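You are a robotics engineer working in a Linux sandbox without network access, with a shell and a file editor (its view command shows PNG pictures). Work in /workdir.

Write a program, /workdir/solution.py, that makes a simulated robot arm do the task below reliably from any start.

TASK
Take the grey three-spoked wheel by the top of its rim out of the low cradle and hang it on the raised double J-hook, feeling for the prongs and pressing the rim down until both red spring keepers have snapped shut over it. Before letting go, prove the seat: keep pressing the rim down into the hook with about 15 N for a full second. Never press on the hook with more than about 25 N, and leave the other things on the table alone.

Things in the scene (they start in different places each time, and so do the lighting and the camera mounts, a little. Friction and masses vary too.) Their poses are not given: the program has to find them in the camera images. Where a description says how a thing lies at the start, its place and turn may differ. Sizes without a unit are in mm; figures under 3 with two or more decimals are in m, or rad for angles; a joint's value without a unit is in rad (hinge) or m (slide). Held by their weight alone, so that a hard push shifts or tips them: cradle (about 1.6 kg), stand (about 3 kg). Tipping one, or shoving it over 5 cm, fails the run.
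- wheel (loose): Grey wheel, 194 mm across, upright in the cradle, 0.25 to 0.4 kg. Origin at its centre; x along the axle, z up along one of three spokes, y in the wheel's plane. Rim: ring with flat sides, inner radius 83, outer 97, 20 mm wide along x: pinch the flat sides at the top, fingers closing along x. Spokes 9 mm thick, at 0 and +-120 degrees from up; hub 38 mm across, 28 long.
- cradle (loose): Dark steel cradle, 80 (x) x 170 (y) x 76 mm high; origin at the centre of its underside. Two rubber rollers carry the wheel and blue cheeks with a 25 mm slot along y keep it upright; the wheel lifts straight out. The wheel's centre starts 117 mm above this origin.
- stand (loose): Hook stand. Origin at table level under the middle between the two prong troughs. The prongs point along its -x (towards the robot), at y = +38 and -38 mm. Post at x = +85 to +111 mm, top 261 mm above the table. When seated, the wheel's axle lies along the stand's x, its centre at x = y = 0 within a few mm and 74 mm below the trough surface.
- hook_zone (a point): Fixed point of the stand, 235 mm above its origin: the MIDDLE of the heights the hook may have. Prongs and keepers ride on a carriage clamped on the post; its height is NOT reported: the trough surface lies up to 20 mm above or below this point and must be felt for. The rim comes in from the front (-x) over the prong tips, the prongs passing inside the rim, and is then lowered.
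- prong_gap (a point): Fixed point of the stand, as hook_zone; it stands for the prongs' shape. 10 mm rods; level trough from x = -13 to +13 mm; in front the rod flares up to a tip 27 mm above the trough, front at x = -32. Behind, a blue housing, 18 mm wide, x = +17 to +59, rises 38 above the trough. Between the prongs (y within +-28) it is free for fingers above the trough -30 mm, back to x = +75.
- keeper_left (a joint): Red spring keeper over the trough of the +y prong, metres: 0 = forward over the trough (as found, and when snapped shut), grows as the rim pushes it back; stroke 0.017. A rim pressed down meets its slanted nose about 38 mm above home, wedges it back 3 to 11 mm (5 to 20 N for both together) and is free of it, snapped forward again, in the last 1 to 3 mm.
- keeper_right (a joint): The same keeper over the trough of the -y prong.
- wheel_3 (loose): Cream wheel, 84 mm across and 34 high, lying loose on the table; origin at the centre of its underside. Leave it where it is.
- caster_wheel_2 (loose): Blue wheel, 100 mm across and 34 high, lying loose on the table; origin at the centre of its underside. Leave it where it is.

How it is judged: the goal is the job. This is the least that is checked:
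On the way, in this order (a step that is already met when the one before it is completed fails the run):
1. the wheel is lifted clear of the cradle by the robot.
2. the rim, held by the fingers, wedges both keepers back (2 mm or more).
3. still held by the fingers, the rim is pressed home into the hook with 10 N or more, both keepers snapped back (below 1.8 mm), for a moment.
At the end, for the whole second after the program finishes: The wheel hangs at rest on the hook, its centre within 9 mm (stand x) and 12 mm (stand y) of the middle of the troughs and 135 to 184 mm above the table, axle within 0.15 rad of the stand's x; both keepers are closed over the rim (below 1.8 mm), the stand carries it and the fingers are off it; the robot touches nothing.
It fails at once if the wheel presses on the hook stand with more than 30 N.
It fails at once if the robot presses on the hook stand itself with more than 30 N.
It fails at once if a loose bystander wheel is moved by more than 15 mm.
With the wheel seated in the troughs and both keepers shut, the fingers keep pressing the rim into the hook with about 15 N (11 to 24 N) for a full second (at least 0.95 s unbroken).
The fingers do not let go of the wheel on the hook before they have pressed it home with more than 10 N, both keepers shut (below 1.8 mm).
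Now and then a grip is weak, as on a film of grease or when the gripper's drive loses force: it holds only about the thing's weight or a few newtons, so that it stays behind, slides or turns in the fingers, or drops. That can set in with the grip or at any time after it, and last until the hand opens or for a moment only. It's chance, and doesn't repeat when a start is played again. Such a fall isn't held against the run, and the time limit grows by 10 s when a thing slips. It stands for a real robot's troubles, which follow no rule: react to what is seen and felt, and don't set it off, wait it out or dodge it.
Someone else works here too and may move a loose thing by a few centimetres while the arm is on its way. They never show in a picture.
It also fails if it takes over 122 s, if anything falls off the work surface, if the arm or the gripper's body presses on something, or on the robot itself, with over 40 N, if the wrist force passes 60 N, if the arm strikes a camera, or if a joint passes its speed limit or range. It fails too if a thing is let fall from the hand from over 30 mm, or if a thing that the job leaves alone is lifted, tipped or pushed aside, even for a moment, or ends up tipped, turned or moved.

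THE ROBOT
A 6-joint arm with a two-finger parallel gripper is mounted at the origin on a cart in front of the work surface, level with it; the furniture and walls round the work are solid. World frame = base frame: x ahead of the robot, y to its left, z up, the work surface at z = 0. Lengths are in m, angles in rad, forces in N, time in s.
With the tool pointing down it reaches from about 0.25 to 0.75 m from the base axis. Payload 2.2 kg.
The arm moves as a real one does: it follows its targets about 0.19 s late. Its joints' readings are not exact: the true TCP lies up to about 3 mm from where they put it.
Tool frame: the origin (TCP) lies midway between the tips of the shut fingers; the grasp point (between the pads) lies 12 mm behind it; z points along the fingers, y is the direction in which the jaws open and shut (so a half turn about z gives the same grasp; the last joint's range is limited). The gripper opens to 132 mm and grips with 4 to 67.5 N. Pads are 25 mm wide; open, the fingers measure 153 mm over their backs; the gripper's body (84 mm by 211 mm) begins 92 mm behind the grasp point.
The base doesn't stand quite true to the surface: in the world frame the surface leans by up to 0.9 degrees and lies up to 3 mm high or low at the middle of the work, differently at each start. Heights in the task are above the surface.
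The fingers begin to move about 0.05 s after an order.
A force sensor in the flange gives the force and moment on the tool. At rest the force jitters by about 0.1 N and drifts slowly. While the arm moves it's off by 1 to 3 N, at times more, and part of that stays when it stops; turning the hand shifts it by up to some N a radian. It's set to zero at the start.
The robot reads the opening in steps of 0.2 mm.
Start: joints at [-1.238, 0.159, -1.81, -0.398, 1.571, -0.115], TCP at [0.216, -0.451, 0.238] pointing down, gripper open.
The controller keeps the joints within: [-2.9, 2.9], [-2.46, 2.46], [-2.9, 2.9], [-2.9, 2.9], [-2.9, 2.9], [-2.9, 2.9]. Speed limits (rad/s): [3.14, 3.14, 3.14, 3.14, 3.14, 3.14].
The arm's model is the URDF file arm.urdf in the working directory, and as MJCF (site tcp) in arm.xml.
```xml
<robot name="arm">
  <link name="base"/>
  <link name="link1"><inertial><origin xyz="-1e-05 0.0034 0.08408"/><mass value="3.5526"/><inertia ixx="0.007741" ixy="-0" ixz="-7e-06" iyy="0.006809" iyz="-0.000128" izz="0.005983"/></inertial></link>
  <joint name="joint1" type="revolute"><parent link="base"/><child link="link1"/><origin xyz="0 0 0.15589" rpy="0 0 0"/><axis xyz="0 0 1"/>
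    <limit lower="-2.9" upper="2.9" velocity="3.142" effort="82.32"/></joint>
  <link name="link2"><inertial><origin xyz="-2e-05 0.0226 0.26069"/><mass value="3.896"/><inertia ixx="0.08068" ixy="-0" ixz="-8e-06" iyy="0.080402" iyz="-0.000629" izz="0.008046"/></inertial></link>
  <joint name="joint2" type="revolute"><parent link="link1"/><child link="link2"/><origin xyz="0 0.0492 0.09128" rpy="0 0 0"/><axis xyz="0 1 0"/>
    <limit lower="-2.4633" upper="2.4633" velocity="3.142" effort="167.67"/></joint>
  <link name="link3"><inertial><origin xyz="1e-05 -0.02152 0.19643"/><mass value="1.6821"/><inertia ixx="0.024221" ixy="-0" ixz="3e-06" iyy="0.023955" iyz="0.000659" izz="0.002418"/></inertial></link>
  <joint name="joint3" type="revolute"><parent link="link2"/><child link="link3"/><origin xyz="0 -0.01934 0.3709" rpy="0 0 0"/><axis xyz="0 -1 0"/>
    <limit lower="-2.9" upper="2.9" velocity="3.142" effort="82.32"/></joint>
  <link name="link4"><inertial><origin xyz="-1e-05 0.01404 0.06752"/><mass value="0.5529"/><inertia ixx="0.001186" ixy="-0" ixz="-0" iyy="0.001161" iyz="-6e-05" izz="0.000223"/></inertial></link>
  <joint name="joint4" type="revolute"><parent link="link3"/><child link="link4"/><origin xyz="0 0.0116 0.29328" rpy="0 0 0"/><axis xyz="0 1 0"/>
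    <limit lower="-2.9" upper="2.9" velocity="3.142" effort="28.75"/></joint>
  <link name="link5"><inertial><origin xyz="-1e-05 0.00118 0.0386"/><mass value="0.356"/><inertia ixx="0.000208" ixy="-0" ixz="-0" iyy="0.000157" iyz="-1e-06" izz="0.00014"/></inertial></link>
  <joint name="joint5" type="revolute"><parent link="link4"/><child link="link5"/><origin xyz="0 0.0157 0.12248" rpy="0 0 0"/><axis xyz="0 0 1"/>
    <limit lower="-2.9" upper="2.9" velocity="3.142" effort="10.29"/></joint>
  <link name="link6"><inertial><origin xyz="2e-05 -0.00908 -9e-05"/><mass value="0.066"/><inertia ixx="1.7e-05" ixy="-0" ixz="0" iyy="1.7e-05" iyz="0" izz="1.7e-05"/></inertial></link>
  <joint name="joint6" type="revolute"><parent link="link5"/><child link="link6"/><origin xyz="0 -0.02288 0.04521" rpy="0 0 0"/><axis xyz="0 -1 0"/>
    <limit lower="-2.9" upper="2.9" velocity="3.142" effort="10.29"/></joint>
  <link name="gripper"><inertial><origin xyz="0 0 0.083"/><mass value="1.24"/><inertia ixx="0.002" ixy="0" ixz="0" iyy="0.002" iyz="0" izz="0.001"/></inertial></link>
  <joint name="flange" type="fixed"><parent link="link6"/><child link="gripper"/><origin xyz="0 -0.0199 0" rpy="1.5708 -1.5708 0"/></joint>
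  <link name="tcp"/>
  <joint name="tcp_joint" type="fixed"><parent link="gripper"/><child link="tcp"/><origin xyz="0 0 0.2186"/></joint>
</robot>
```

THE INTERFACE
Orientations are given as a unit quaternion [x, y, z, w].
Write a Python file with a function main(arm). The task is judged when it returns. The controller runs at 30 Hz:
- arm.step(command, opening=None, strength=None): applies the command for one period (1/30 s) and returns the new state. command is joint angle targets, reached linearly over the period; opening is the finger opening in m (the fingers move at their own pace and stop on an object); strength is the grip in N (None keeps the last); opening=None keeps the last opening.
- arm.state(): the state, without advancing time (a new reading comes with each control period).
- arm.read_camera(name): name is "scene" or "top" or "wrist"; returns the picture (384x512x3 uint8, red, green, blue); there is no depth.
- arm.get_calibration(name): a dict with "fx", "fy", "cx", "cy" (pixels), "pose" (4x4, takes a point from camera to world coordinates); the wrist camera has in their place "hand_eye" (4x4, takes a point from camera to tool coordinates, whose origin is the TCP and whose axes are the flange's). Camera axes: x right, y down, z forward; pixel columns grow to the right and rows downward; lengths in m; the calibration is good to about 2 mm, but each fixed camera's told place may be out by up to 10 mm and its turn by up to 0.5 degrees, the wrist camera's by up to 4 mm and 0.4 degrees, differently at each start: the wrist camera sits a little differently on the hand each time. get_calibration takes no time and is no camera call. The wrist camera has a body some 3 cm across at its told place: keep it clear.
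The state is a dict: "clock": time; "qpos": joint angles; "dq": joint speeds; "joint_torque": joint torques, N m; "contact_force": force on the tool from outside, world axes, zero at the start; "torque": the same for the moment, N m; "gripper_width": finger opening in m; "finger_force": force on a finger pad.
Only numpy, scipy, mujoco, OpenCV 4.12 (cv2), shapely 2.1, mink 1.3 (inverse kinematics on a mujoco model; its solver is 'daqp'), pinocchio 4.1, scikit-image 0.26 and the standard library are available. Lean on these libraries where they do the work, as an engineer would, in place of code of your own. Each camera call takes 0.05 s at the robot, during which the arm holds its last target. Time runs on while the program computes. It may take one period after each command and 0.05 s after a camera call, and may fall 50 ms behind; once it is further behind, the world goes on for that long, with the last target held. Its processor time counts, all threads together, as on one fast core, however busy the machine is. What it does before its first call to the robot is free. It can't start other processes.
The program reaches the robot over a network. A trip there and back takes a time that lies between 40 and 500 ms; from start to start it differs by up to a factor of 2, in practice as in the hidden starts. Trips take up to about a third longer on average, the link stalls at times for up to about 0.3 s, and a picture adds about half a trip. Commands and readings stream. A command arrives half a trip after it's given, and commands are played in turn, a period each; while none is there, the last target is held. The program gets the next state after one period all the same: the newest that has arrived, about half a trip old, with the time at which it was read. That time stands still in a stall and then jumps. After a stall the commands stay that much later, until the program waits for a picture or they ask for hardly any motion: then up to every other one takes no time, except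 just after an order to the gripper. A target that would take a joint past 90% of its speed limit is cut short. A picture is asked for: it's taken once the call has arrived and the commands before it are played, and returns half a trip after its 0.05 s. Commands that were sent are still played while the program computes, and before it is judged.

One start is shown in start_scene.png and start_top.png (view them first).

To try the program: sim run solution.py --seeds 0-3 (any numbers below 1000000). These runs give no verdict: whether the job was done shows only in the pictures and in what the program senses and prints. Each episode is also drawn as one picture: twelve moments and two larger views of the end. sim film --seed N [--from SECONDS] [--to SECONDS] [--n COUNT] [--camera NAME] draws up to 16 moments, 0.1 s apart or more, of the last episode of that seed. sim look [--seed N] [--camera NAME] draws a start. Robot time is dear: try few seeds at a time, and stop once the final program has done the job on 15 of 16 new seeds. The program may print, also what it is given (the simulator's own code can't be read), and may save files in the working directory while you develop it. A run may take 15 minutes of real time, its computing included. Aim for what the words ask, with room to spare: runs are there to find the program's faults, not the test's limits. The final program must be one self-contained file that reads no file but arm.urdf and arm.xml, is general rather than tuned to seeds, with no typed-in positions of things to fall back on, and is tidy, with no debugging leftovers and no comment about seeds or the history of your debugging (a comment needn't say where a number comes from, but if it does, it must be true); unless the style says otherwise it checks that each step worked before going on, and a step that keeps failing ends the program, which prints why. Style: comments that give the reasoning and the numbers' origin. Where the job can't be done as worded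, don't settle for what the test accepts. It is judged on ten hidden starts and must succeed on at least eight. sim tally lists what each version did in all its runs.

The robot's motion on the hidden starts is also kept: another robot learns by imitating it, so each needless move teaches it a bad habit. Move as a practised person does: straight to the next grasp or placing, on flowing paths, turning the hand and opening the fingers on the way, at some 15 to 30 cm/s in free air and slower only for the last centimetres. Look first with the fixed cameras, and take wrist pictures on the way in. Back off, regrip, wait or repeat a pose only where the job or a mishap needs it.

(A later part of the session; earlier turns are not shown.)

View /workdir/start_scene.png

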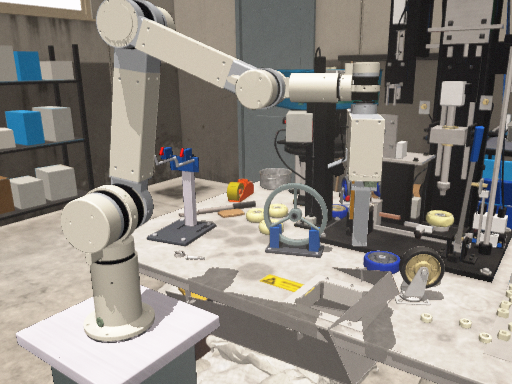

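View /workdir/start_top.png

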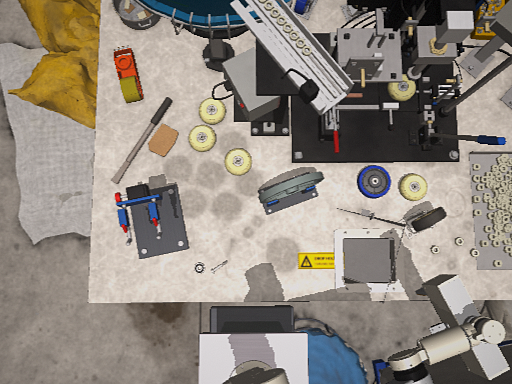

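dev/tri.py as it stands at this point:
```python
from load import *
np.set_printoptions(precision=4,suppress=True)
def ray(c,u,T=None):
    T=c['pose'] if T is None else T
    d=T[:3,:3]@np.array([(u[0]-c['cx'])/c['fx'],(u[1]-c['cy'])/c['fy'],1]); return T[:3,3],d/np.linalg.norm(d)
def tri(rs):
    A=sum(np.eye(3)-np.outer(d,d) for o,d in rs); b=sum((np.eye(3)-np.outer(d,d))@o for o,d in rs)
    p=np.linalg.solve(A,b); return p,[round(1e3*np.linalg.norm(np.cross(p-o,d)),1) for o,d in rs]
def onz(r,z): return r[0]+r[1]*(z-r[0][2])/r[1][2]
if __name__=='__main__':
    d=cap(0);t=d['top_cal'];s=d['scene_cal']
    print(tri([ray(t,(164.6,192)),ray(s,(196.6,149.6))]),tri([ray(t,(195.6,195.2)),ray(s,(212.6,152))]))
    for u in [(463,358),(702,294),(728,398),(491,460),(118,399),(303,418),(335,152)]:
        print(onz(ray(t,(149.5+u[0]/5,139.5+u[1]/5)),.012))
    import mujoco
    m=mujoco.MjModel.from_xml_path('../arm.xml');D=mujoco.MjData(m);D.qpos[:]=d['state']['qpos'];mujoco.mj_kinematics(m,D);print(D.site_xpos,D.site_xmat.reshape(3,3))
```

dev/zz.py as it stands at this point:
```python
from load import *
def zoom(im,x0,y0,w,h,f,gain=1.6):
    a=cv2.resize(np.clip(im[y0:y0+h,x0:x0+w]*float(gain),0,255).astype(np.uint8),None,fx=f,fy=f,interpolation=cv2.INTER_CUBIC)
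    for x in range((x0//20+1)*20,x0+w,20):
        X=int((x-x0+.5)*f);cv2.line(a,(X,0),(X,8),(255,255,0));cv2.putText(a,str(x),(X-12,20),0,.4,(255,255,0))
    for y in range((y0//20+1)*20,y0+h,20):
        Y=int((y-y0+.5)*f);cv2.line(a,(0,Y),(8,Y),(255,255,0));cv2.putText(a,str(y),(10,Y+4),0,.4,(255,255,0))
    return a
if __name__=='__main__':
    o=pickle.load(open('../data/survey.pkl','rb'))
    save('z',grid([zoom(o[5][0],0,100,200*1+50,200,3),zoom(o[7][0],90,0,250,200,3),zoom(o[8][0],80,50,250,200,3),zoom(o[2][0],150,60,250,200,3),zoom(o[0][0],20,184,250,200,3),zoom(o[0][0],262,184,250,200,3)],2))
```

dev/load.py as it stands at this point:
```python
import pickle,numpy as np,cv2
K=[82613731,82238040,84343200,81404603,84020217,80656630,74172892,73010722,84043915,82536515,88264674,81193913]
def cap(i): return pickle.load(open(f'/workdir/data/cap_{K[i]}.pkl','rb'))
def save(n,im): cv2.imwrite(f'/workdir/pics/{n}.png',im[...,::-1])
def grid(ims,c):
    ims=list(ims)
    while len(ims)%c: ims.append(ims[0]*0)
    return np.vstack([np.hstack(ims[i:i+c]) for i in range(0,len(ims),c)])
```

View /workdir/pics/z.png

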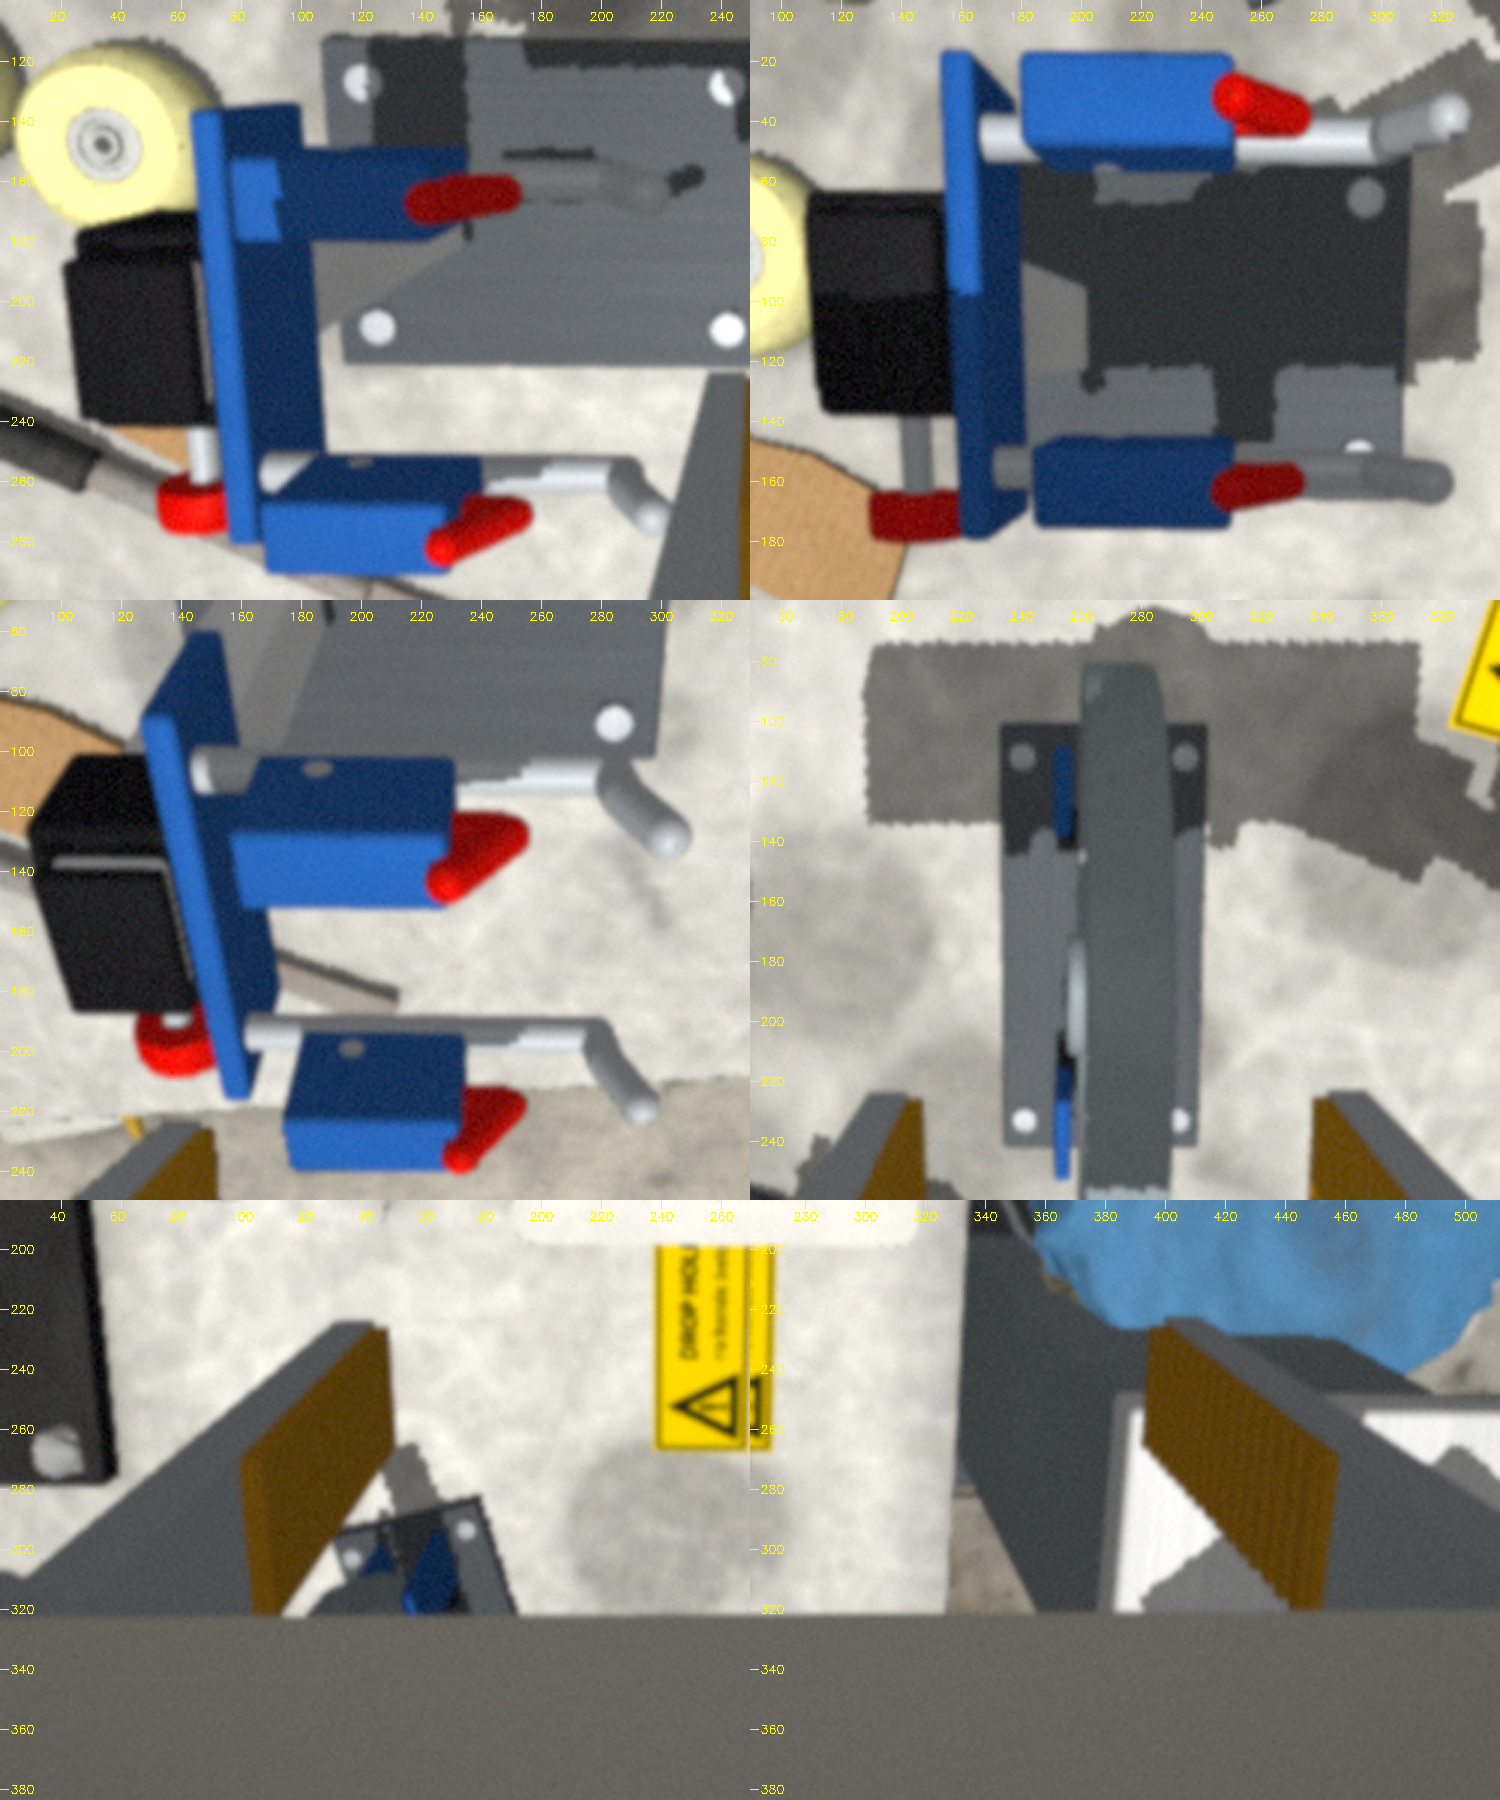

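```bash
cd /workdir/dev; cat > m1.py <<'E'
from tri import *
from zz import zoom
save('z',grid([np.hstack([zoom(cap(i)['wrist'],70,200,110,135,2),zoom(cap(i)['wrist'],370,200,110,135,2)]) for i in range(12)],3))
for i in range(12): print(cap(i)['wrist_cal']['hand_eye'][:3].ravel())
o=pickle.load(open('../data/survey.pkl','rb'))
c=o[0][2];H=c['hand_eye']
for u,y in [((148.5,226.5),.066),((151,265),.066),((106,272),.066),((394,226),-.066),((392,265),-.066),((452,272),-.066)]:
    for s in (1,-1):
        a,d=ray(c,u,H);t=(s*y-a[1])/d[1]
        if t>0: print(u,a+t*d)
def T(*a): return tri([ray(o[i][2],u,o[i][1]@o[i][2]['hand_eye']) for i,u in a])
P={}
P['hR_back_out']=T((5,(76,152)),(7,(180,17)),(8,(156,128)))
P['hL_back_out']=T((5,(88,290.5)),(7,(185,175)),(8,(177,239)))
P['hL_front_out']=T((5,(149,290.5)),(7,(250,175)),(8,(234,239.5)))
P['plR_back']=T((5,(63,137)),(7,(153.5,16.5)),(8,(127,88)))
P['plR_front']=T((5,(73,137)),(7,(163,16.5)),(8,(136,88)))
P['plL_front']=T((5,(85,280.5)),(7,(170,179)),(8,(163,215.5)))
P['plR_bot']=T((5,(99.5,134.5)),(8,(153,60)))
P['tipL']=T((5,(216.5,273)),(7,(317,160.5)),(8,(293,219.5)))
P['tipR']=T((5,(215,163)),(7,(323,38)),(8,(302,129)))
P['kRtop']=T((5,(141,167)),(7,(251,31)),(8,(228,144)))
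P['kLtop']=T((5,(146.5,283)),(7,(250,163)),(8,(233,235)))
P['kRnose']=T((5,(167,164)),(7,(270,38)),(8,(249,127.5)))
P['kLnose']=T((5,(171.5,270.5)),(7,(268,160)),(8,(249,218)))
P['hLbot']=T((5,(160,252)),(8,(235,195)))
P['boltFR']=T((5,(242,128)),(7,(294.5,65.5)),(8,(284.5,91)))
for k,v in P.items():print(k,v)
L,R=P['tipL'][0],P['tipR'][0];ey=(L-R);ey[2]=0;ey/=np.linalg.norm(ey);ex=np.array([ey[1],-ey[0],0]);M=np.array([ex,ey,[0,0,1]])
O=(L+R)/2+ex*.027-[0,0,.022]
print(O,np.arctan2(ex[1],ex[0]))
for k,v in P.items():print(k,(M@(v[0]-O)*1e3).round(1))
r=lambda i,u:ray(o[i][2],u,o[i][1]@o[i][2]['hand_eye'])
zb=P['boltFR'][0][2]
for u in [(119.5,127),(125.5,208.5),(242,209.5),(107,112),(114,221),(256.5,221),(257,114)]: print(u,(M@(onz(r(5,u),zb)-O)*1e3).round(1))
C=[onz(r(2,u),.011) for u in [(240.5,112),(294.5,112),(241,233),(292.5,233),(233,101),(302,101),(234,241.5),(298,241.5)]]
c0=np.mean(C[:4],0);th=np.arctan2(*(C[0]-C[2])[[0,1]]*[1,-1]);print(c0,th)
M=np.array([[np.cos(th),np.sin(th),0],[-np.sin(th),np.cos(th),0],[0,0,1]])
for p in C:print((M@(p-c0)*1e3).round(1))
E
python3 m1.py
```

View /workdir/pics/z.png

```text
[-0.0003 -0.9764 -0.216   0.0668  1.     -0.0003  0.0001 -0.0073 -0.0002
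 -0.216   0.9764 -0.1974]
[-0.0003 -0.9764 -0.216   0.0668  1.     -0.0003  0.0001 -0.0073 -0.0002
 -0.216   0.9764 -0.1974]
[-0.0003 -0.9764 -0.216   0.0668  1.     -0.0003  0.0001 -0.0073 -0.0002
 -0.216   0.9764 -0.1974]
[-0.0003 -0.9764 -0.216   0.0668  1.     -0.0003  0.0001 -0.0073 -0.0002
 -0.216   0.9764 -0.1974]
[-0.0003 -0.9764 -0.216   0.0668  1.     -0.0003  0.0001 -0.0073 -0.0002
 -0.216   0.9764 -0.1974]
[-0.0003 -0.9764 -0.216   0.0668  1.     -0.0003  0.0001 -0.0073 -0.0002
 -0.216   0.9764 -0.1974]
[-0.0003 -0.9764 -0.216   0.0668  1.     -0.0003  0.0001 -0.0073 -0.0002
 -0.216   0.9764 -0.1974]
[-0.0003 -0.9764 -0.216   0.0668  1.     -0.0003  0.0001 -0.0073 -0.0002
 -0.216   0.9764 -0.1974]
[-0.0003 -0.9764 -0.216   0.0668  1.     -0.0003  0.0001 -0.0073 -0.0002
 -0.216   0.9764 -0.1974]
[-0.0003 -0.9764 -0.216   0.0668  1.     -0.0003  0.0001 -0.0073 -0.0002
 -0.216   0.9764 -0.1974]
[-0.0003 -0.9764 -0.216   0.0668  1.     -0.0003  0.0001 -0.0073 -0.0002
 -0.216   0.9764 -0.1974]
[-0.0003 -0.9764 -0.216   0.0668  1.     -0.0003  0.0001 -0.0073 -0.0002
 -0.216   0.9764 -0.1974]
(148.5, 226.5) [ 0.0072 -0.066  -0.0007]
(151, 265) [-0.0149 -0.066  -0.0007]
(106, 272) [ 0.0067 -0.066  -0.0597]
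(394, 226) [ 0.0077  0.066  -0.0017]
(392, 265) [-0.0139  0.066  -0.0033]
(452, 272) [ 0.0084  0.066  -0.0637]
hR_back_out (array([0.5603, 0.1536, 0.2909]), [np.float64(0.8), np.float64(0.9), np.float64(0.8)])
hL_back_out (array([0.5702, 0.2452, 0.2923]), [np.float64(0.4), np.float64(0.9), np.float64(0.6)])
hL_front_out (array([0.5293, 0.2492, 0.2929]), [np.float64(0.6), np.float64(0.5), np.float64(0.2)])
plR_back (array([0.5833, 0.1434, 0.2567]), [np.float64(0.4), np.float64(0.8), np.float64(0.4)])
plR_front (array([0.5772, 0.144 , 0.2562]), [np.float64(0.3), np.float64(0.8), np.float64(1.0)])
plL_front (array([0.5884, 0.2516, 0.259 ]), [np.float64(0.5), np.float64(1.1), np.float64(0.8)])
plR_bot (array([0.5775, 0.1447, 0.209 ]), [np.float64(0.0), np.float64(0.0)])
tipL (array([0.4851, 0.2465, 0.2795]), [np.float64(0.1), np.float64(0.3), np.float64(0.3)])
tipR (array([0.4765, 0.1709, 0.2775]), [np.float64(1.1), np.float64(1.0), np.float64(0.4)])
kRtop (array([0.5203, 0.1662, 0.2948]), [np.float64(0.5), np.float64(0.8), np.float64(0.7)])
kLtop (array([0.5286, 0.2416, 0.296 ]), [np.float64(0.4), np.float64(0.6), np.float64(0.3)])
kRnose (array([0.5088, 0.1678, 0.2758]), [np.float64(0.3), np.float64(0.6), np.float64(0.5)])
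kLnose (array([0.5171, 0.2429, 0.2778]), [np.float64(0.8), np.float64(0.6), np.float64(0.9)])
hLbot (array([0.5276, 0.2333, 0.2619]), [np.float64(0.2), np.float64(0.2)])
boltFR (array([0.4771, 0.1687, 0.2094]), [np.float64(24.7), np.float64(14.3), np.float64(11.1)])
[0.5076 0.2056 0.2565] -0.11372888686699344
hR_back_out [ 58.2 -45.8  34.4]
hL_back_out [57.7 46.4 35.8]
hL_front_out [16.6 45.8 36.4]
plR_back [ 82.3 -53.3   0.2]
plR_front [ 76.1 -53.3  -0.3]
plL_front [75.1 54.9  2.5]
plR_bot [ 76.4 -52.6 -47.5]
tipL [-27.   38.1  23. ]
tipR [-27.  -38.1  21. ]
kRtop [ 17.1 -37.7  38.3]
kLtop [16.8 38.2 39.5]
kRnose [  5.5 -37.5  19.3]
kLnose [ 5.2 38.1 21.3]
hLbot [16.7 29.7  5.4]
boltFR [-26.2 -40.1 -47.1]
(119.5, 127) [ 59.3 -58.9 -47.1]
(125.5, 208.5) [ 58.6  10.3 -47.1]
(242, 209.5) [-42.    9.8 -47.1]
(107, 112) [ 68.7 -70.9 -47.1]
(114, 221) [ 69.3  21.6 -47.1]
(256.5, 221) [-54.6  20.  -47.1]
(257, 114) [-53.9 -70.9 -47.1]
[ 0.492  -0.0148  0.011 ] 0.25431632427950823
[ 31.3 -72.4   0. ]
[-30.6 -72.7   0. ]
[31.3 72.7  0. ]
[-32.   72.4  -0. ]
[ 39.8 -84.6   0. ]
[-38.8 -85.    0. ]
[40.  83.8  0. ]
[-39.1  83.3  -0. ]
```

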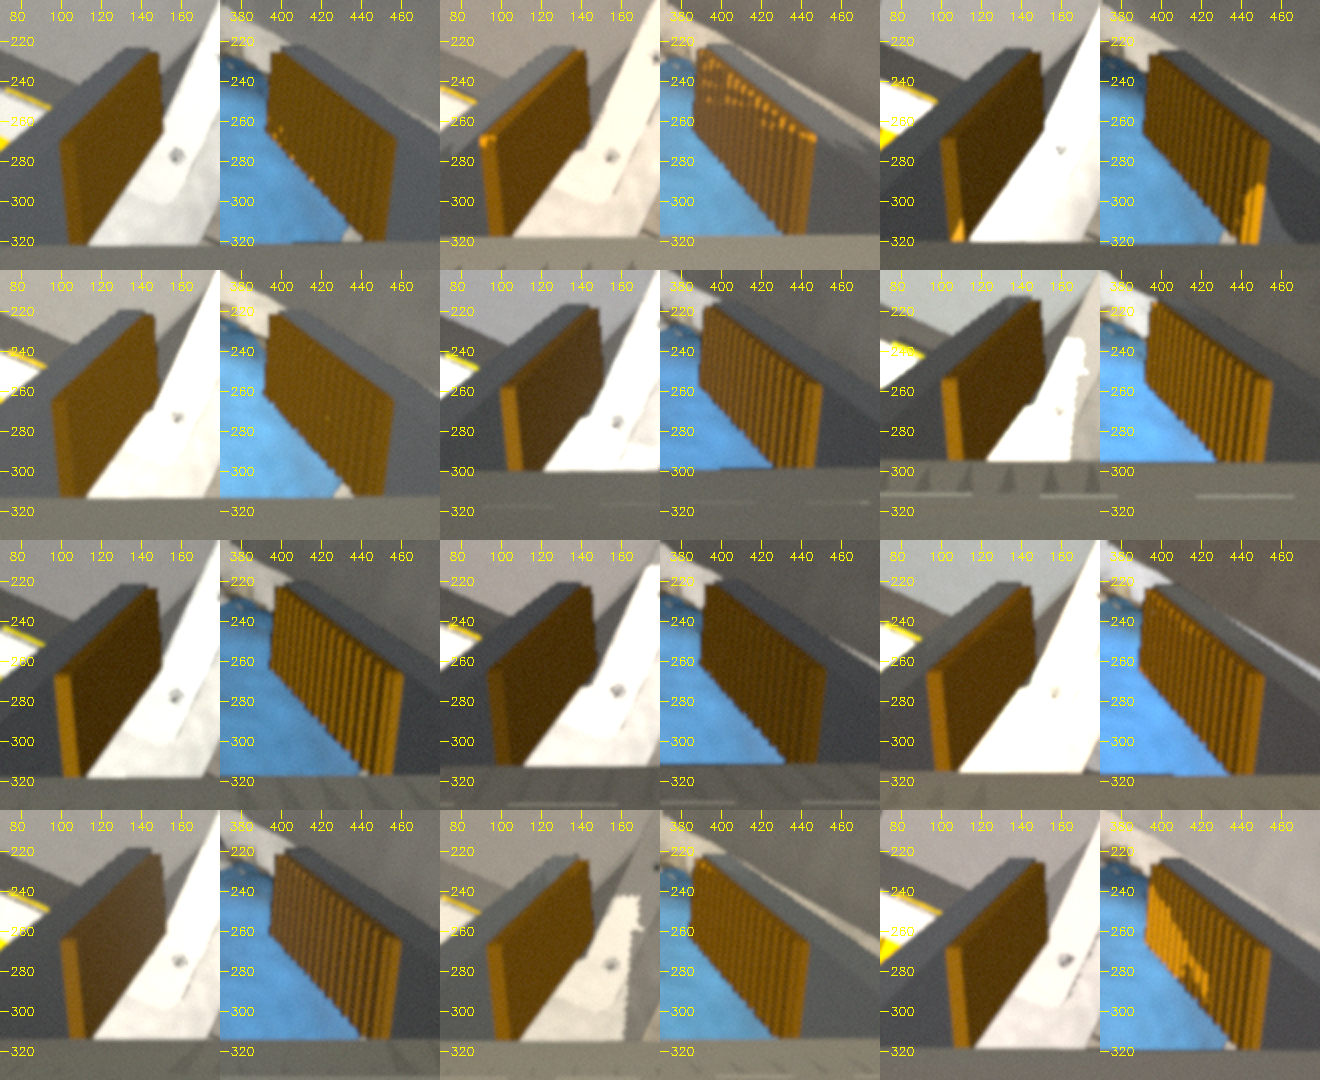

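```bash
cd /workdir/dev; cat > m2.py <<'E'
from tri import *
o=pickle.load(open('../data/survey.pkl','rb'))
r=lambda i,u:ray(o[i][2],u,o[i][1]@o[i][2]['hand_eye'])
th=-.1137;M=np.array([[np.cos(th),np.sin(th),0],[-np.sin(th),np.cos(th),0],[0,0,1]]);O=np.array([.5076,.2056,0])
for u in [(119.5,127),(242,128),(125.5,208.5),(242,209.5),(107,112),(114,221),(256.5,221),(257,114)]: print(u,(M@(onz(r(5,u),.012)-O)*1e3).round(1))
th=.2543;M=np.array([[np.cos(th),np.sin(th),0],[-np.sin(th),np.cos(th),0],[0,0,1]]);O=np.array([.492,-.0148,0])
for u in [(253,108),(251,139),(256,139),(251,252),(256,252),(251,226)]: print(u,(M@(onz(r(2,u),.076)-O)*1e3).round(1))
# machine: tall parts
d=cap(0);t=d['top_cal'];s=d['scene_cal']
from zz import zoom
save('z',grid([zoom(d['top'],200,0,312,240,3,1),zoom(d['scene'],200,40,312,240,3,1),zoom(cap(3)['scene'],205,200,104,80,9,1),zoom(cap(11)['scene'],280,195,104,80,9,1.4)],2))
E
python3 m2.py
```

View /workdir/pics/z.png

```text
(119.5, 127) [129.7 -51.1  12. ]
(242, 128) [-33.8 -51.9  12. ]
(125.5, 208.5) [128.6  61.1  12. ]
(242, 209.5) [-34.3  60.4  12. ]
(107, 112) [145.  -70.4  12. ]
(114, 221) [146.   79.5  12. ]
(256.5, 221) [-54.8  76.8  12. ]
(257, 114) [-53.6 -70.4  12. ]
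(253, 108) [ 16.2 -76.1  76. ]
(251, 139) [ 18.1 -46.1  76. ]
(256, 139) [ 13.2 -46.1  76. ]
(251, 252) [17.9 72.8 76. ]
(256, 252) [12.6 72.8 76. ]
(251, 226) [18.  44.1 76. ]
```

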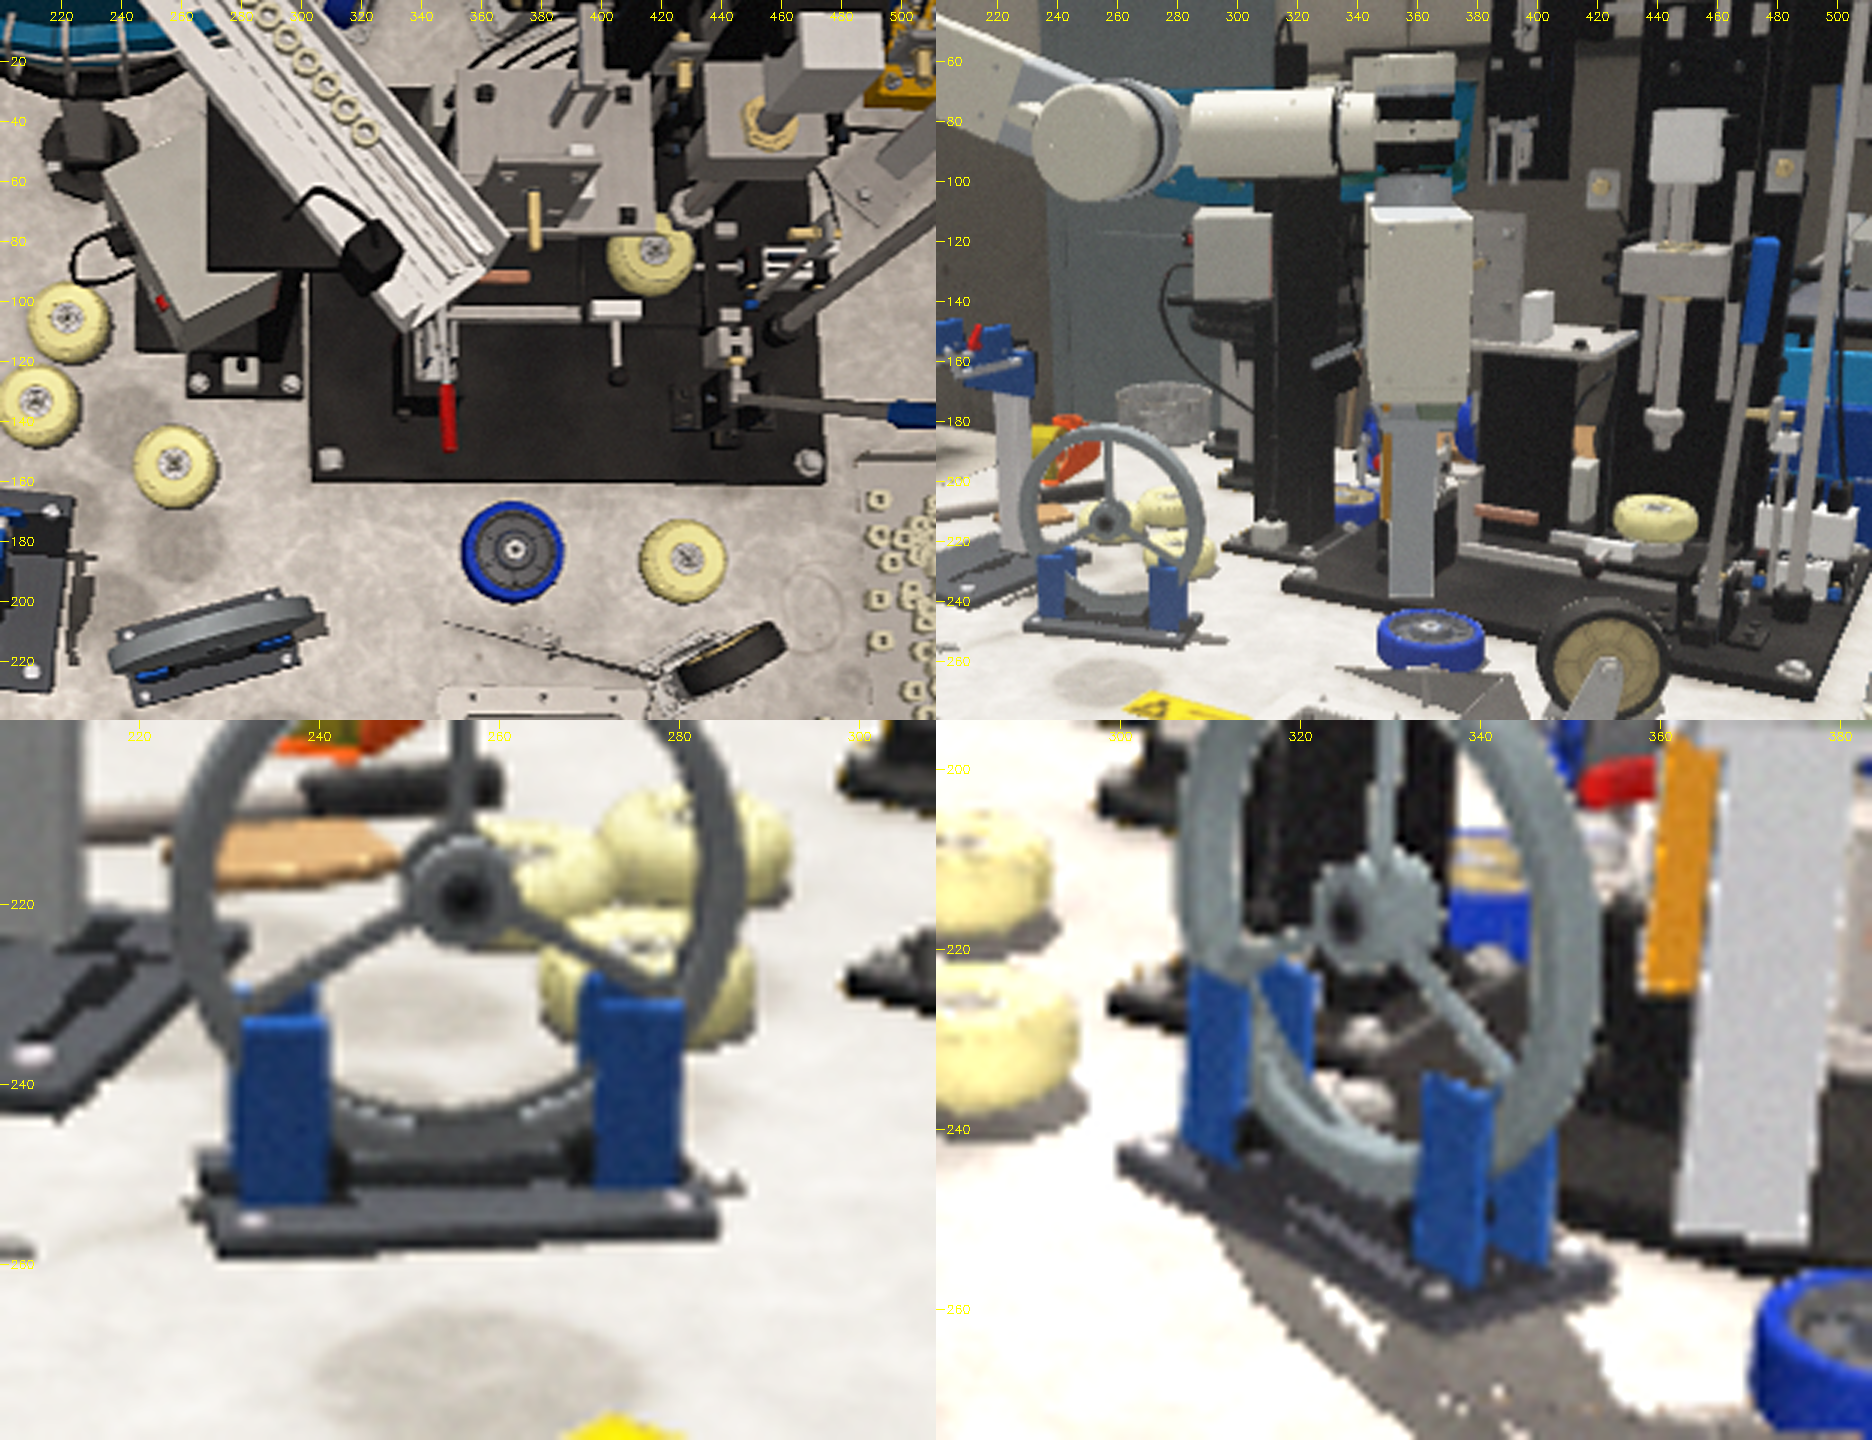

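```bash
cd /workdir/dev; cat > vision.py <<'E'
import itertools

import cv2
import mink
import mujoco
import numpy as np
from scipy.interpolate import BSpline
from scipy.ndimage import map_coordinates
from scipy.spatial.transform import Rotation

cv2.setNumThreads(1)
MM = 1e-3
DT = 1 / 30


class Failed(Exception):
    """A step could not be done; the text says why."""


def frame(x=0.0, y=0.0, z=0.0, yaw=0.0):
    T = np.eye(4)
    T[:2, :2] = [[np.cos(yaw), -np.sin(yaw)], [np.sin(yaw), np.cos(yaw)]]
    T[:3, 3] = x, y, z
    return T


def apply(T, points):
    return np.asarray(points) @ T[:3, :3].T + T[:3, 3]


def yaw_of(T):
    return np.arctan2(T[1, 0], T[0, 0])


# ---------------------------------------------------------------- shapes
# Sizes are in mm. They come from the task sheet; those it leaves out (plates,
# bolts, cheeks, keepers, pad length) were measured in wrist pictures.

def box(xs, ys, zs):
    return np.array(list(itertools.product(xs, ys, zs))) * MM


def ring(radius, count):
    angle = np.arange(count) * 2 * np.pi / count
    return radius * np.cos(angle), radius * np.sin(angle)


def ball(centre, radius):
    k = np.arange(40) + 0.5
    z = 1 - k / 20
    r, turn = np.sqrt(1 - z * z), k * np.pi * (3 - np.sqrt(5))
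    return (np.add(centre, radius * np.c_[r * np.cos(turn), r * np.sin(turn), z])) * MM


# A model is a list of convex solids (corners, channel), those nearer to a camera
# above them first. The channel is the picture in which the solid stands out.
_u, _v = ring(97, 72)
RIM = np.vstack([np.c_[np.full(72, x), _u, _v] for x in (-10, 10)]) * MM
WHEEL_IN_CRADLE = [(RIM + [0, 0, 0.117], "edge"), (box((-40, 40), (-85, 85), (0, 10)), "dark")]
# Origin: on the trough surface, midway between the prongs.
HOOK = [(np.vstack([ball((17, y, 39), 4.5), ball((5.5, y, 20), 4.5), ball((17, y, 20), 4.5)]), "red")
        for y in (-38, 38)]
HOOK += [(box((17, 59), (y - 9, y + 9), (4, 38)), "blue") for y in (-38, 38)]
HOOK += [(box((75.5, 82), (-55, 55), (-47, 2)), "blue")]


def pads(width):
    half = width / 2 / MM
    return [(box((-11, 11), (s * half, s * (half + 3)), (-62, 0)), "orange") for s in (-1, 1)]


# For the wide search a thing is a list of cues (channel, point on the thing where the
# channel is high, point beside it where it is low).
def plate_cues(xs, ys, z, bolts, gap):
    cues = []
    for t in np.linspace(0.1, 0.9, 5):
        for s, x, y in zip((-gap, gap), xs, ys):
            along_x, along_y = np.interp(t, (0, 1), xs), np.interp(t, (0, 1), ys)
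            cues.append(("dark", (x - s, along_y, z), (x + s, along_y, z)))
            if 0.2 < t < 0.8:
                cues.append(("dark", (along_x, y - s, z), (along_x, y + s, z)))
    for x, y in bolts:
        for dy in (12, 20):
            cues.append(("dark", (x, y - np.sign(y) * dy, z), (x, y, z)))
    return cues


CRADLE_CUES = plate_cues((-40, 40), (-85, 85), 10, itertools.product((-31, 31), (-73, 73)), 6)
CHEEK_CUES = [("blue", (x, s * 60, z), (x, s * y, z))
              for x in (-15, 15) for s in (-1, 1) for z, y in ((25, 20), (45, 100), (65, 20))]
HOOK_CUES = [("red", (x, y, z), (x, y + s * 16, z))
             for y in (-38, 38) for s in (-1, 1) for x, z in ((7, 26), (14, 37))]
HOOK_CUES += [("blue", (x, y, 38), (x, y + s * 24, 38))
              for y in (-38, 38) for s in (-1, 1) for x in (27, 40, 53)]
HOOK_CUES += [("blue", (78, y, 0), (96, y, 0)) for y in (-48, -24, 0, 24, 48)]


# ---------------------------------------------------------------- vision

class View:
    """A picture with its camera, split into channels that depend little on the lighting."""

    def __init__(self, image, calibration, pose):
        self.focal = np.array([calibration["fx"], calibration["fy"]])
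        self.centre = np.array([calibration["cx"], calibration["cy"]])
        self.pose = pose
        r, g, b = cv2.split(cv2.GaussianBlur(image.astype(np.float32), (0, 0), 0.7))
        grey = (r + g + b) / 3
        self.linear = {"blue": b - np.maximum(r, g), "red": r - np.maximum(g, b),
                       "orange": np.minimum(r - b, 2 * (g - b)), "dark": -grey, "edge": -grey}
        self.grey = grey + 15
        self.hidden = np.zeros(grey.shape, np.uint8)

    def project(self, points):
        local = (points - self.pose[:3, 3]) @ self.pose[:3, :3]
        return local[..., :2] / np.maximum(local[..., 2:], 0.01) * self.focal + self.centre

    def hide(self, corners):
        """Marks the pixels covered by a convex solid as of no use."""
        hull = cv2.convexHull(np.round(self.project(corners)).astype(np.int32))
        cv2.fillConvexPoly(self.hidden, hull, 1)

    def relative(self, channel):
        """The channel in proportion to the brightness, which shadows leave much the same."""
        if channel == "dark":
            return -np.log(self.grey)
        return np.clip(self.linear[channel] / self.grey, 0, 0.5)

    def lookup(self, picture, pixels):
        """Values at the nearest pixels; NaN where nothing can be seen."""
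        padded = np.pad(np.where(self.hidden, np.nan, picture), 1, constant_values=np.nan)
        col = np.clip(pixels[..., 0] + 1.5, 0, padded.shape[1] - 1).astype(int)
        row = np.clip(pixels[..., 1] + 1.5, 0, padded.shape[0] - 1).astype(int)
        return padded[row, col]

    def score(self, cues, poses, blur=0.0):
        """How well the cues are borne out (1 = all of them) for each row (x, y, z, yaw)."""
        poses = poses.astype(np.float32)
        cos, sin = np.cos(poses[:, 3:]), np.sin(poses[:, 3:])
        total = np.zeros(len(poses))
        for channel in sorted({cue[0] for cue in cues}):
            x, y, z = (np.array([c[1:] for c in cues if c[0] == channel]).reshape(-1, 3) * MM).T
            world = np.stack([poses[:, :1] + cos * x - sin * y, poses[:, 1:2] + sin * x + cos * y,
                              poses[:, 2:3] + z], axis=-1)
            picture = self.relative(channel)
            if blur:
                picture = cv2.GaussianBlur(picture, (0, 0), blur)
            values = self.lookup(picture, self.project(world))
            total += np.nansum(np.clip(2 * (values[:, ::2] - values[:, 1::2]), -0.5, 1), axis=1)
        return total / len(cues)


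def grid(*axes):
    return np.stack(np.meshgrid(*axes, indexing="ij"), axis=-1).reshape(-1, len(axes))


def around(centre, spans, steps):
    return grid(*[c + step * np.arange(-round(span / step), round(span / step) + 1)
                  for c, span, step in zip(centre, spans, steps)])


def search(score, poses, steps, keep=12):
    """Best of the poses, after a finer look round the most promising ones."""
    steps = np.asarray(steps, float)
    best = poses[np.argsort(-score(poses))[:keep]]
    poses = np.vstack([around(pose, steps * [1, 1, 0, 1] * 0.7, steps / 3) for pose in best])
    scores = score(poses)
    return poses[scores.argmax()], scores.max()


def outline(view, model, T, spacing=3.0):
    """Visible outline of each solid: (channel, points in the model, outward image normals)."""
    images = [view.project(apply(T, corners)).astype(np.float32) for corners, _ in model]
    orders = [cv2.convexHull(image, returnPoints=False).ravel() for image in images]
    for i, ((corners, channel), image, order) in enumerate(zip(model, images, orders)):
        loop = np.r_[order, order[0]]
        sides = np.diff(image[loop], axis=0)
        lengths = np.linalg.norm(sides, axis=1)
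        run = np.r_[0, np.cumsum(lengths)]
        at = np.arange(spacing / 2, run[-1], spacing)
        side = np.searchsorted(run, at) - 1
        points = np.column_stack([np.interp(at, run, c) for c in corners[loop].T])
        normals = sides[side][:, ::-1] * [1, -1] / lengths[side, None]
        probes = view.project(apply(T, points)) + 1.5 * normals
        free = np.ones(len(points), bool)
        for j, (other, other_order) in enumerate(zip(images, orders)):
            if j < i or (j > i and model[j][1] == channel):
                hull = other[other_order]
                edge = np.roll(hull, -1, axis=0) - hull
                offset = probes[:, None] - hull
                free &= (edge[:, 0] * offset[..., 1] < edge[:, 1] * offset[..., 0]).any(axis=1)
        yield channel, points[free], normals[free]


def nudge(T, change):
    """T moved by (translation, rotation vector) along its own axes."""
    step = np.eye(4)
    step[:3, :3] = Rotation.from_rotvec(change[3:]).as_matrix()
    step[:3, 3] = change[:3]
    return T @ step


def fit(view, model, start, sigma, reaches=(6, 4, 3, 2, 2)):
    """Pulls the model's outline onto the edges in the picture.

    sigma says how far the pose may be from the start, along and about its own axes.
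    Returns the pose and the share of the visible outline that lies on an edge.
    """
    change, share = np.zeros(6), 0.0
    for reach in reaches:
        T = nudge(start, change)
        shifts = np.arange(-reach - 1, reach + 1.01, 0.5)
        rows, gaps, weights = [], [], []
        for channel, points, normals in outline(view, model, T):
            pixels = view.project(apply(T, points))
            line = pixels[:, None] + shifts[:, None] * normals[:, None]
            seen = ~np.isnan(view.lookup(view.grey, line[:, [0, -1]])).any(axis=1)
            points, normals, pixels, line = points[seen], normals[seen], pixels[seen], line[seen]
            where = [line[..., 1], line[..., 0]]
            profile = map_coordinates(view.linear[channel], where, order=1)
            fall = profile[:, :-4] - profile[:, 4:]
            if channel == "edge":
                fall = np.abs(fall)
            # Contrast is taken in proportion to brightness, so that edges in shadow count too.
            contrast = fall / map_coordinates(view.grey, where, order=1, mode="nearest")[:, 2:-2]
            liking = np.minimum(contrast, 0.3) * (1 - 0.4 * (shifts[2:-2] / reach) ** 2)
            peak = np.zeros(fall.shape, bool)
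            peak[:, 1:-1] = (fall[:, 1:-1] >= fall[:, :-2]) & (fall[:, 1:-1] > fall[:, 2:])
            k = np.clip(np.where(peak, liking, 0).argmax(axis=1), 1, fall.shape[1] - 2)
            n = np.arange(len(k))
            before, top, after = fall[n, k - 1], fall[n, k], fall[n, k + 1]
            vertex = 0.5 * (after - before) / np.maximum(2 * top - before - after, 1e-6)
            gaps.append(shifts[2:-2][k] + 0.5 * np.clip(vertex, -0.5, 0.5))
            weights.append(peak[n, k] * np.clip((contrast[n, k] - 0.04) / 0.08, 0, 1))
            rows.append(np.column_stack([
                ((view.project(apply(nudge(start, change + 1e-5 * axis), points)) - pixels)
                 * normals).sum(axis=1) / 1e-5 for axis in np.eye(6)]))
        J, gap, weight = np.vstack(rows), np.concatenate(gaps), np.concatenate(weights)
        if len(gap) < 30:
            return start, 0.0
        # Robust least squares. Neighbouring points share their errors, hence 2 px for each.
        prior, step = np.diag(np.asarray(sigma, float) ** -2), np.zeros(6)
        for scale in (reach, reach / 2, reach / 4):
            w = weight / (1 + ((gap - J @ step) / scale) ** 2) / 2.0 ** 2
            step = np.linalg.solve(J.T * w @ J + prior, J.T * w @ gap - prior @ change)
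        change += step
        share = np.mean((weight > 0.3) & (np.abs(gap - J @ step) < 1))
    return nudge(start, change), share


def reachable_places(step):
    places = grid(np.arange(0.2, 0.75, step), np.arange(-0.6, 0.6, step))
    radius = np.hypot(*places.T)
    return places[(radius > 0.25) & (radius < 0.75)]


def near_colour(view, channel, places, z, pixels):
    """For each place, whether the colour shows within so many pixels of it."""
    size = 2 * pixels + 1
    close = cv2.dilate(view.relative(channel), np.ones((size, size)))
    return view.lookup(close, view.project(np.c_[places, np.full(len(places), z)])) > 0.25


def with_yaws(places, z, yaws):
    return np.array([(x, y, z, yaw) for x, y in places for yaw in yaws]).reshape(-1, 4)


def find_hook(top, scene):
    """Hook pose from the fixed cameras: place and turn from above, height from the side."""
    places = reachable_places(0.006)
    places = places[near_colour(top, "red", places, 0.265, 18) & near_colour(top, "blue", places, 0.265, 18)]
    poses = with_yaws(places, 0.235, np.arange(-1.5, 1.51, 0.15))
    if not len(poses):
        raise Failed("the hook is not to be seen from above")
    pose, score = search(lambda p: top.score(HOOK_CUES, p), poses, (0.006, 0.006, 1, 0.15))
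    if score < 0.3:
        raise Failed("the hook is not to be seen from above")
    return frame(*pose), score


def find_cradle(top, scene):
    """Cradle pose from its dark plate seen from above and its blue cheeks seen from the side."""
    places = reachable_places(0.008)
    dark = top.lookup(cv2.blur(top.grey, (9, 9)), top.project(np.c_[places, np.zeros(len(places))]))
    places = places[(dark < 0.85 * np.nanmedian(dark)) & near_colour(scene, "blue", places, 0.045, 25)]
    poses = with_yaws(places, 0.0, np.arange(-np.pi / 2, np.pi / 2, 0.13))
    if not len(poses):
        raise Failed("the cradle is not to be seen")
    # The two cameras disagree by some pixels, so the side view is blurred and only a tiebreak.
    pose, score = search(lambda p: top.score(CRADLE_CUES, p) + 0.5 * scene.score(CHEEK_CUES, p, blur=3),
                         poses, (0.008, 0.008, 1, 0.13))
    if score < 0.4:
        raise Failed("the cradle is not to be seen")
    return frame(*pose), score
E
cat > draw.py <<'E'
from load import *
from vision import *
def draw(im,view,items,f=3,gain=1.3):
    a=cv2.resize(np.clip(im*float(gain),0,255).astype(np.uint8),None,fx=f,fy=f,interpolation=cv2.INTER_CUBIC)
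    for model,T in items:
        for ch,p,n in outline(view,model,T):
            for u in view.project(apply(T,p)): cv2.circle(a,(int((u[0]+.5)*f),int((u[1]+.5)*f)),1,(0,255,0),-1)
    return a
def P(T): return np.r_[T[:3,3]*1e3,np.degrees(Rotation.from_matrix(T[:3,:3]).as_euler('xyz'))].round(1)
np.set_printoptions(suppress=True,linewidth=170)
E
cat > t1.py <<'E'
from draw import *
import time
ims=[]
for i in range(12):
    d=cap(i);t0=time.process_time()
    top,scene=[View(d[n],d[n+'_cal'],d[n+'_cal']['pose']) for n in('top','scene')]
    H,a=find_hook(top,scene);t1=time.process_time();C,b=find_cradle(top,scene);t2=time.process_time()
    c=d['wrist_cal'];w=View(d['wrist'],c,c['hand_eye']);w.hidden[295:]=1
    Tp,s=fit(w,pads(d['state']['gripper_width']),np.eye(4),[.003]*3+[.004]*3,(12,8,4,2,2))
    print(i,P(H),round(a,2),P(C),round(b,2),round(t1-t0,2),round(t2-t1,2),P(Tp),round(s,2),round(time.process_time()-t2,3))
    ims.append(draw(d['top'],top,[(HOOK,H),(WHEEL_IN_CRADLE,C)],2,1)[260:560,180:720])
    if i==0: pi=draw(d['wrist'],w,[(pads(.1322),Tp)])
save('z',grid(ims,3));save('z2',pi[600:])
E
OMP_NUM_THREADS=1 python3 t1.py
```

View /workdir/pics/z.png

View /workdir/pics/z2.png

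```text
0 [520.  206.  235.    0.    0.   -5.7] 0.98 [498.7 -18.7   0.    0.    0.   14.3] 1.07 0.19 0.43 [-3.2  0.8  1.5  0.  -0.  -0. ] 0.72 0.022
1 [438.  244.  235.    0.    0.   14.3] 0.99 [562.7 -34.7   0.    0.    0.   14.3] 0.86 0.09 0.26 [-2.6 -3.   1.7  0.  -0.   0. ] 0.75 0.027
2 [412.  318.  235.    0.    0.   -2.9] 0.96 [ 597.3 -136.     0.     0.     0.    -5.6] 0.97 0.15 0.23 [-3.8 -0.1  2.1  0.   0.  -0.1] 0.78 0.026
3 [476.  232.  235.    0.    0.   20.1] 0.96 [480.   -8.    0.    0.    0.   44.1] 1.1 0.14 0.33 [-0.9 -0.3  0.8  0.  -0.   0. ] 0.74 0.017
4 [512.  192.  235.    0.    0.    8.6] 1.0 [ 530.7 -104.     0.     0.     0.     1.9] 0.96 0.1 0.19 [-0.  -0.3  5.3  0.  -0.  -0.1] 0.75 0.015
5 [504.  296.  235.    0.    0.    2.9] 0.99 [ 613.3 -186.7    0.     0.     0.    -3.1] 1.04 0.12 0.21 [ 1.9  0.5  3.5  0.  -0.   0.1] 0.78 0.023
6 [498.  186.  235.    0.    0.   22.9] 0.98 [ 424.  -146.7    0.     0.     0.    -5.6] 0.89 0.17 0.21 [-1.3  0.8 -0.6  0.1 -0.   0. ] 0.74 0.021
7 [446.  228.  235.    0.    0.    5.7] 0.95 [517.3  37.3   0.    0.    0.    6.8] 0.9 0.11 0.28 [-1.2 -1.3  1.4  0.  -0.  -0.1] 0.73 0.02
8 [454. 234. 235.   0.   0.  -0.] 0.99 [421.3 -80.    0.    0.    0.   -0.6] 0.98 0.12 0.26 [-2.  -1.8  1.   0.  -0.   0.1] 0.76 0.016
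9 [484.  276.  235.    0.    0.   -2.9] 0.96 [ 570.7 -136.     0.     0.     0.    24.2] 1.16 0.11 0.25 [-0.8  1.2  1.   0.1 -0.   0. ] 0.77 0.024
10 [486.  232.  235.    0.    0.   17.2] 0.98 [ 440.  -125.3    0.     0.     0.     4.3] 1.07 0.17 0.2 [-3.2 -2.9  4.4  0.  -0.   0. ] 0.73 0.02
11 [464.  196.  235.    0.    0.   -2.9] 0.96 [ 605.3 -173.3    0.     0.     0.   -25.4] 0.87 0.11 0.28 [-4.   0.7  3.2  0.1 -0.  -0. ] 0.78 0.021
[ WARN:0@5.794] global loadsave.cpp:1063 imwrite_ Unsupported depth image for selected encoder is fallbacked to CV_8U.
libpng warning: Image height exceeds user limit in IHDR
libpng error: Invalid IHDR data
```

```text
The path /workdir/pics/z.png does not exist. Please provide a valid path.
```

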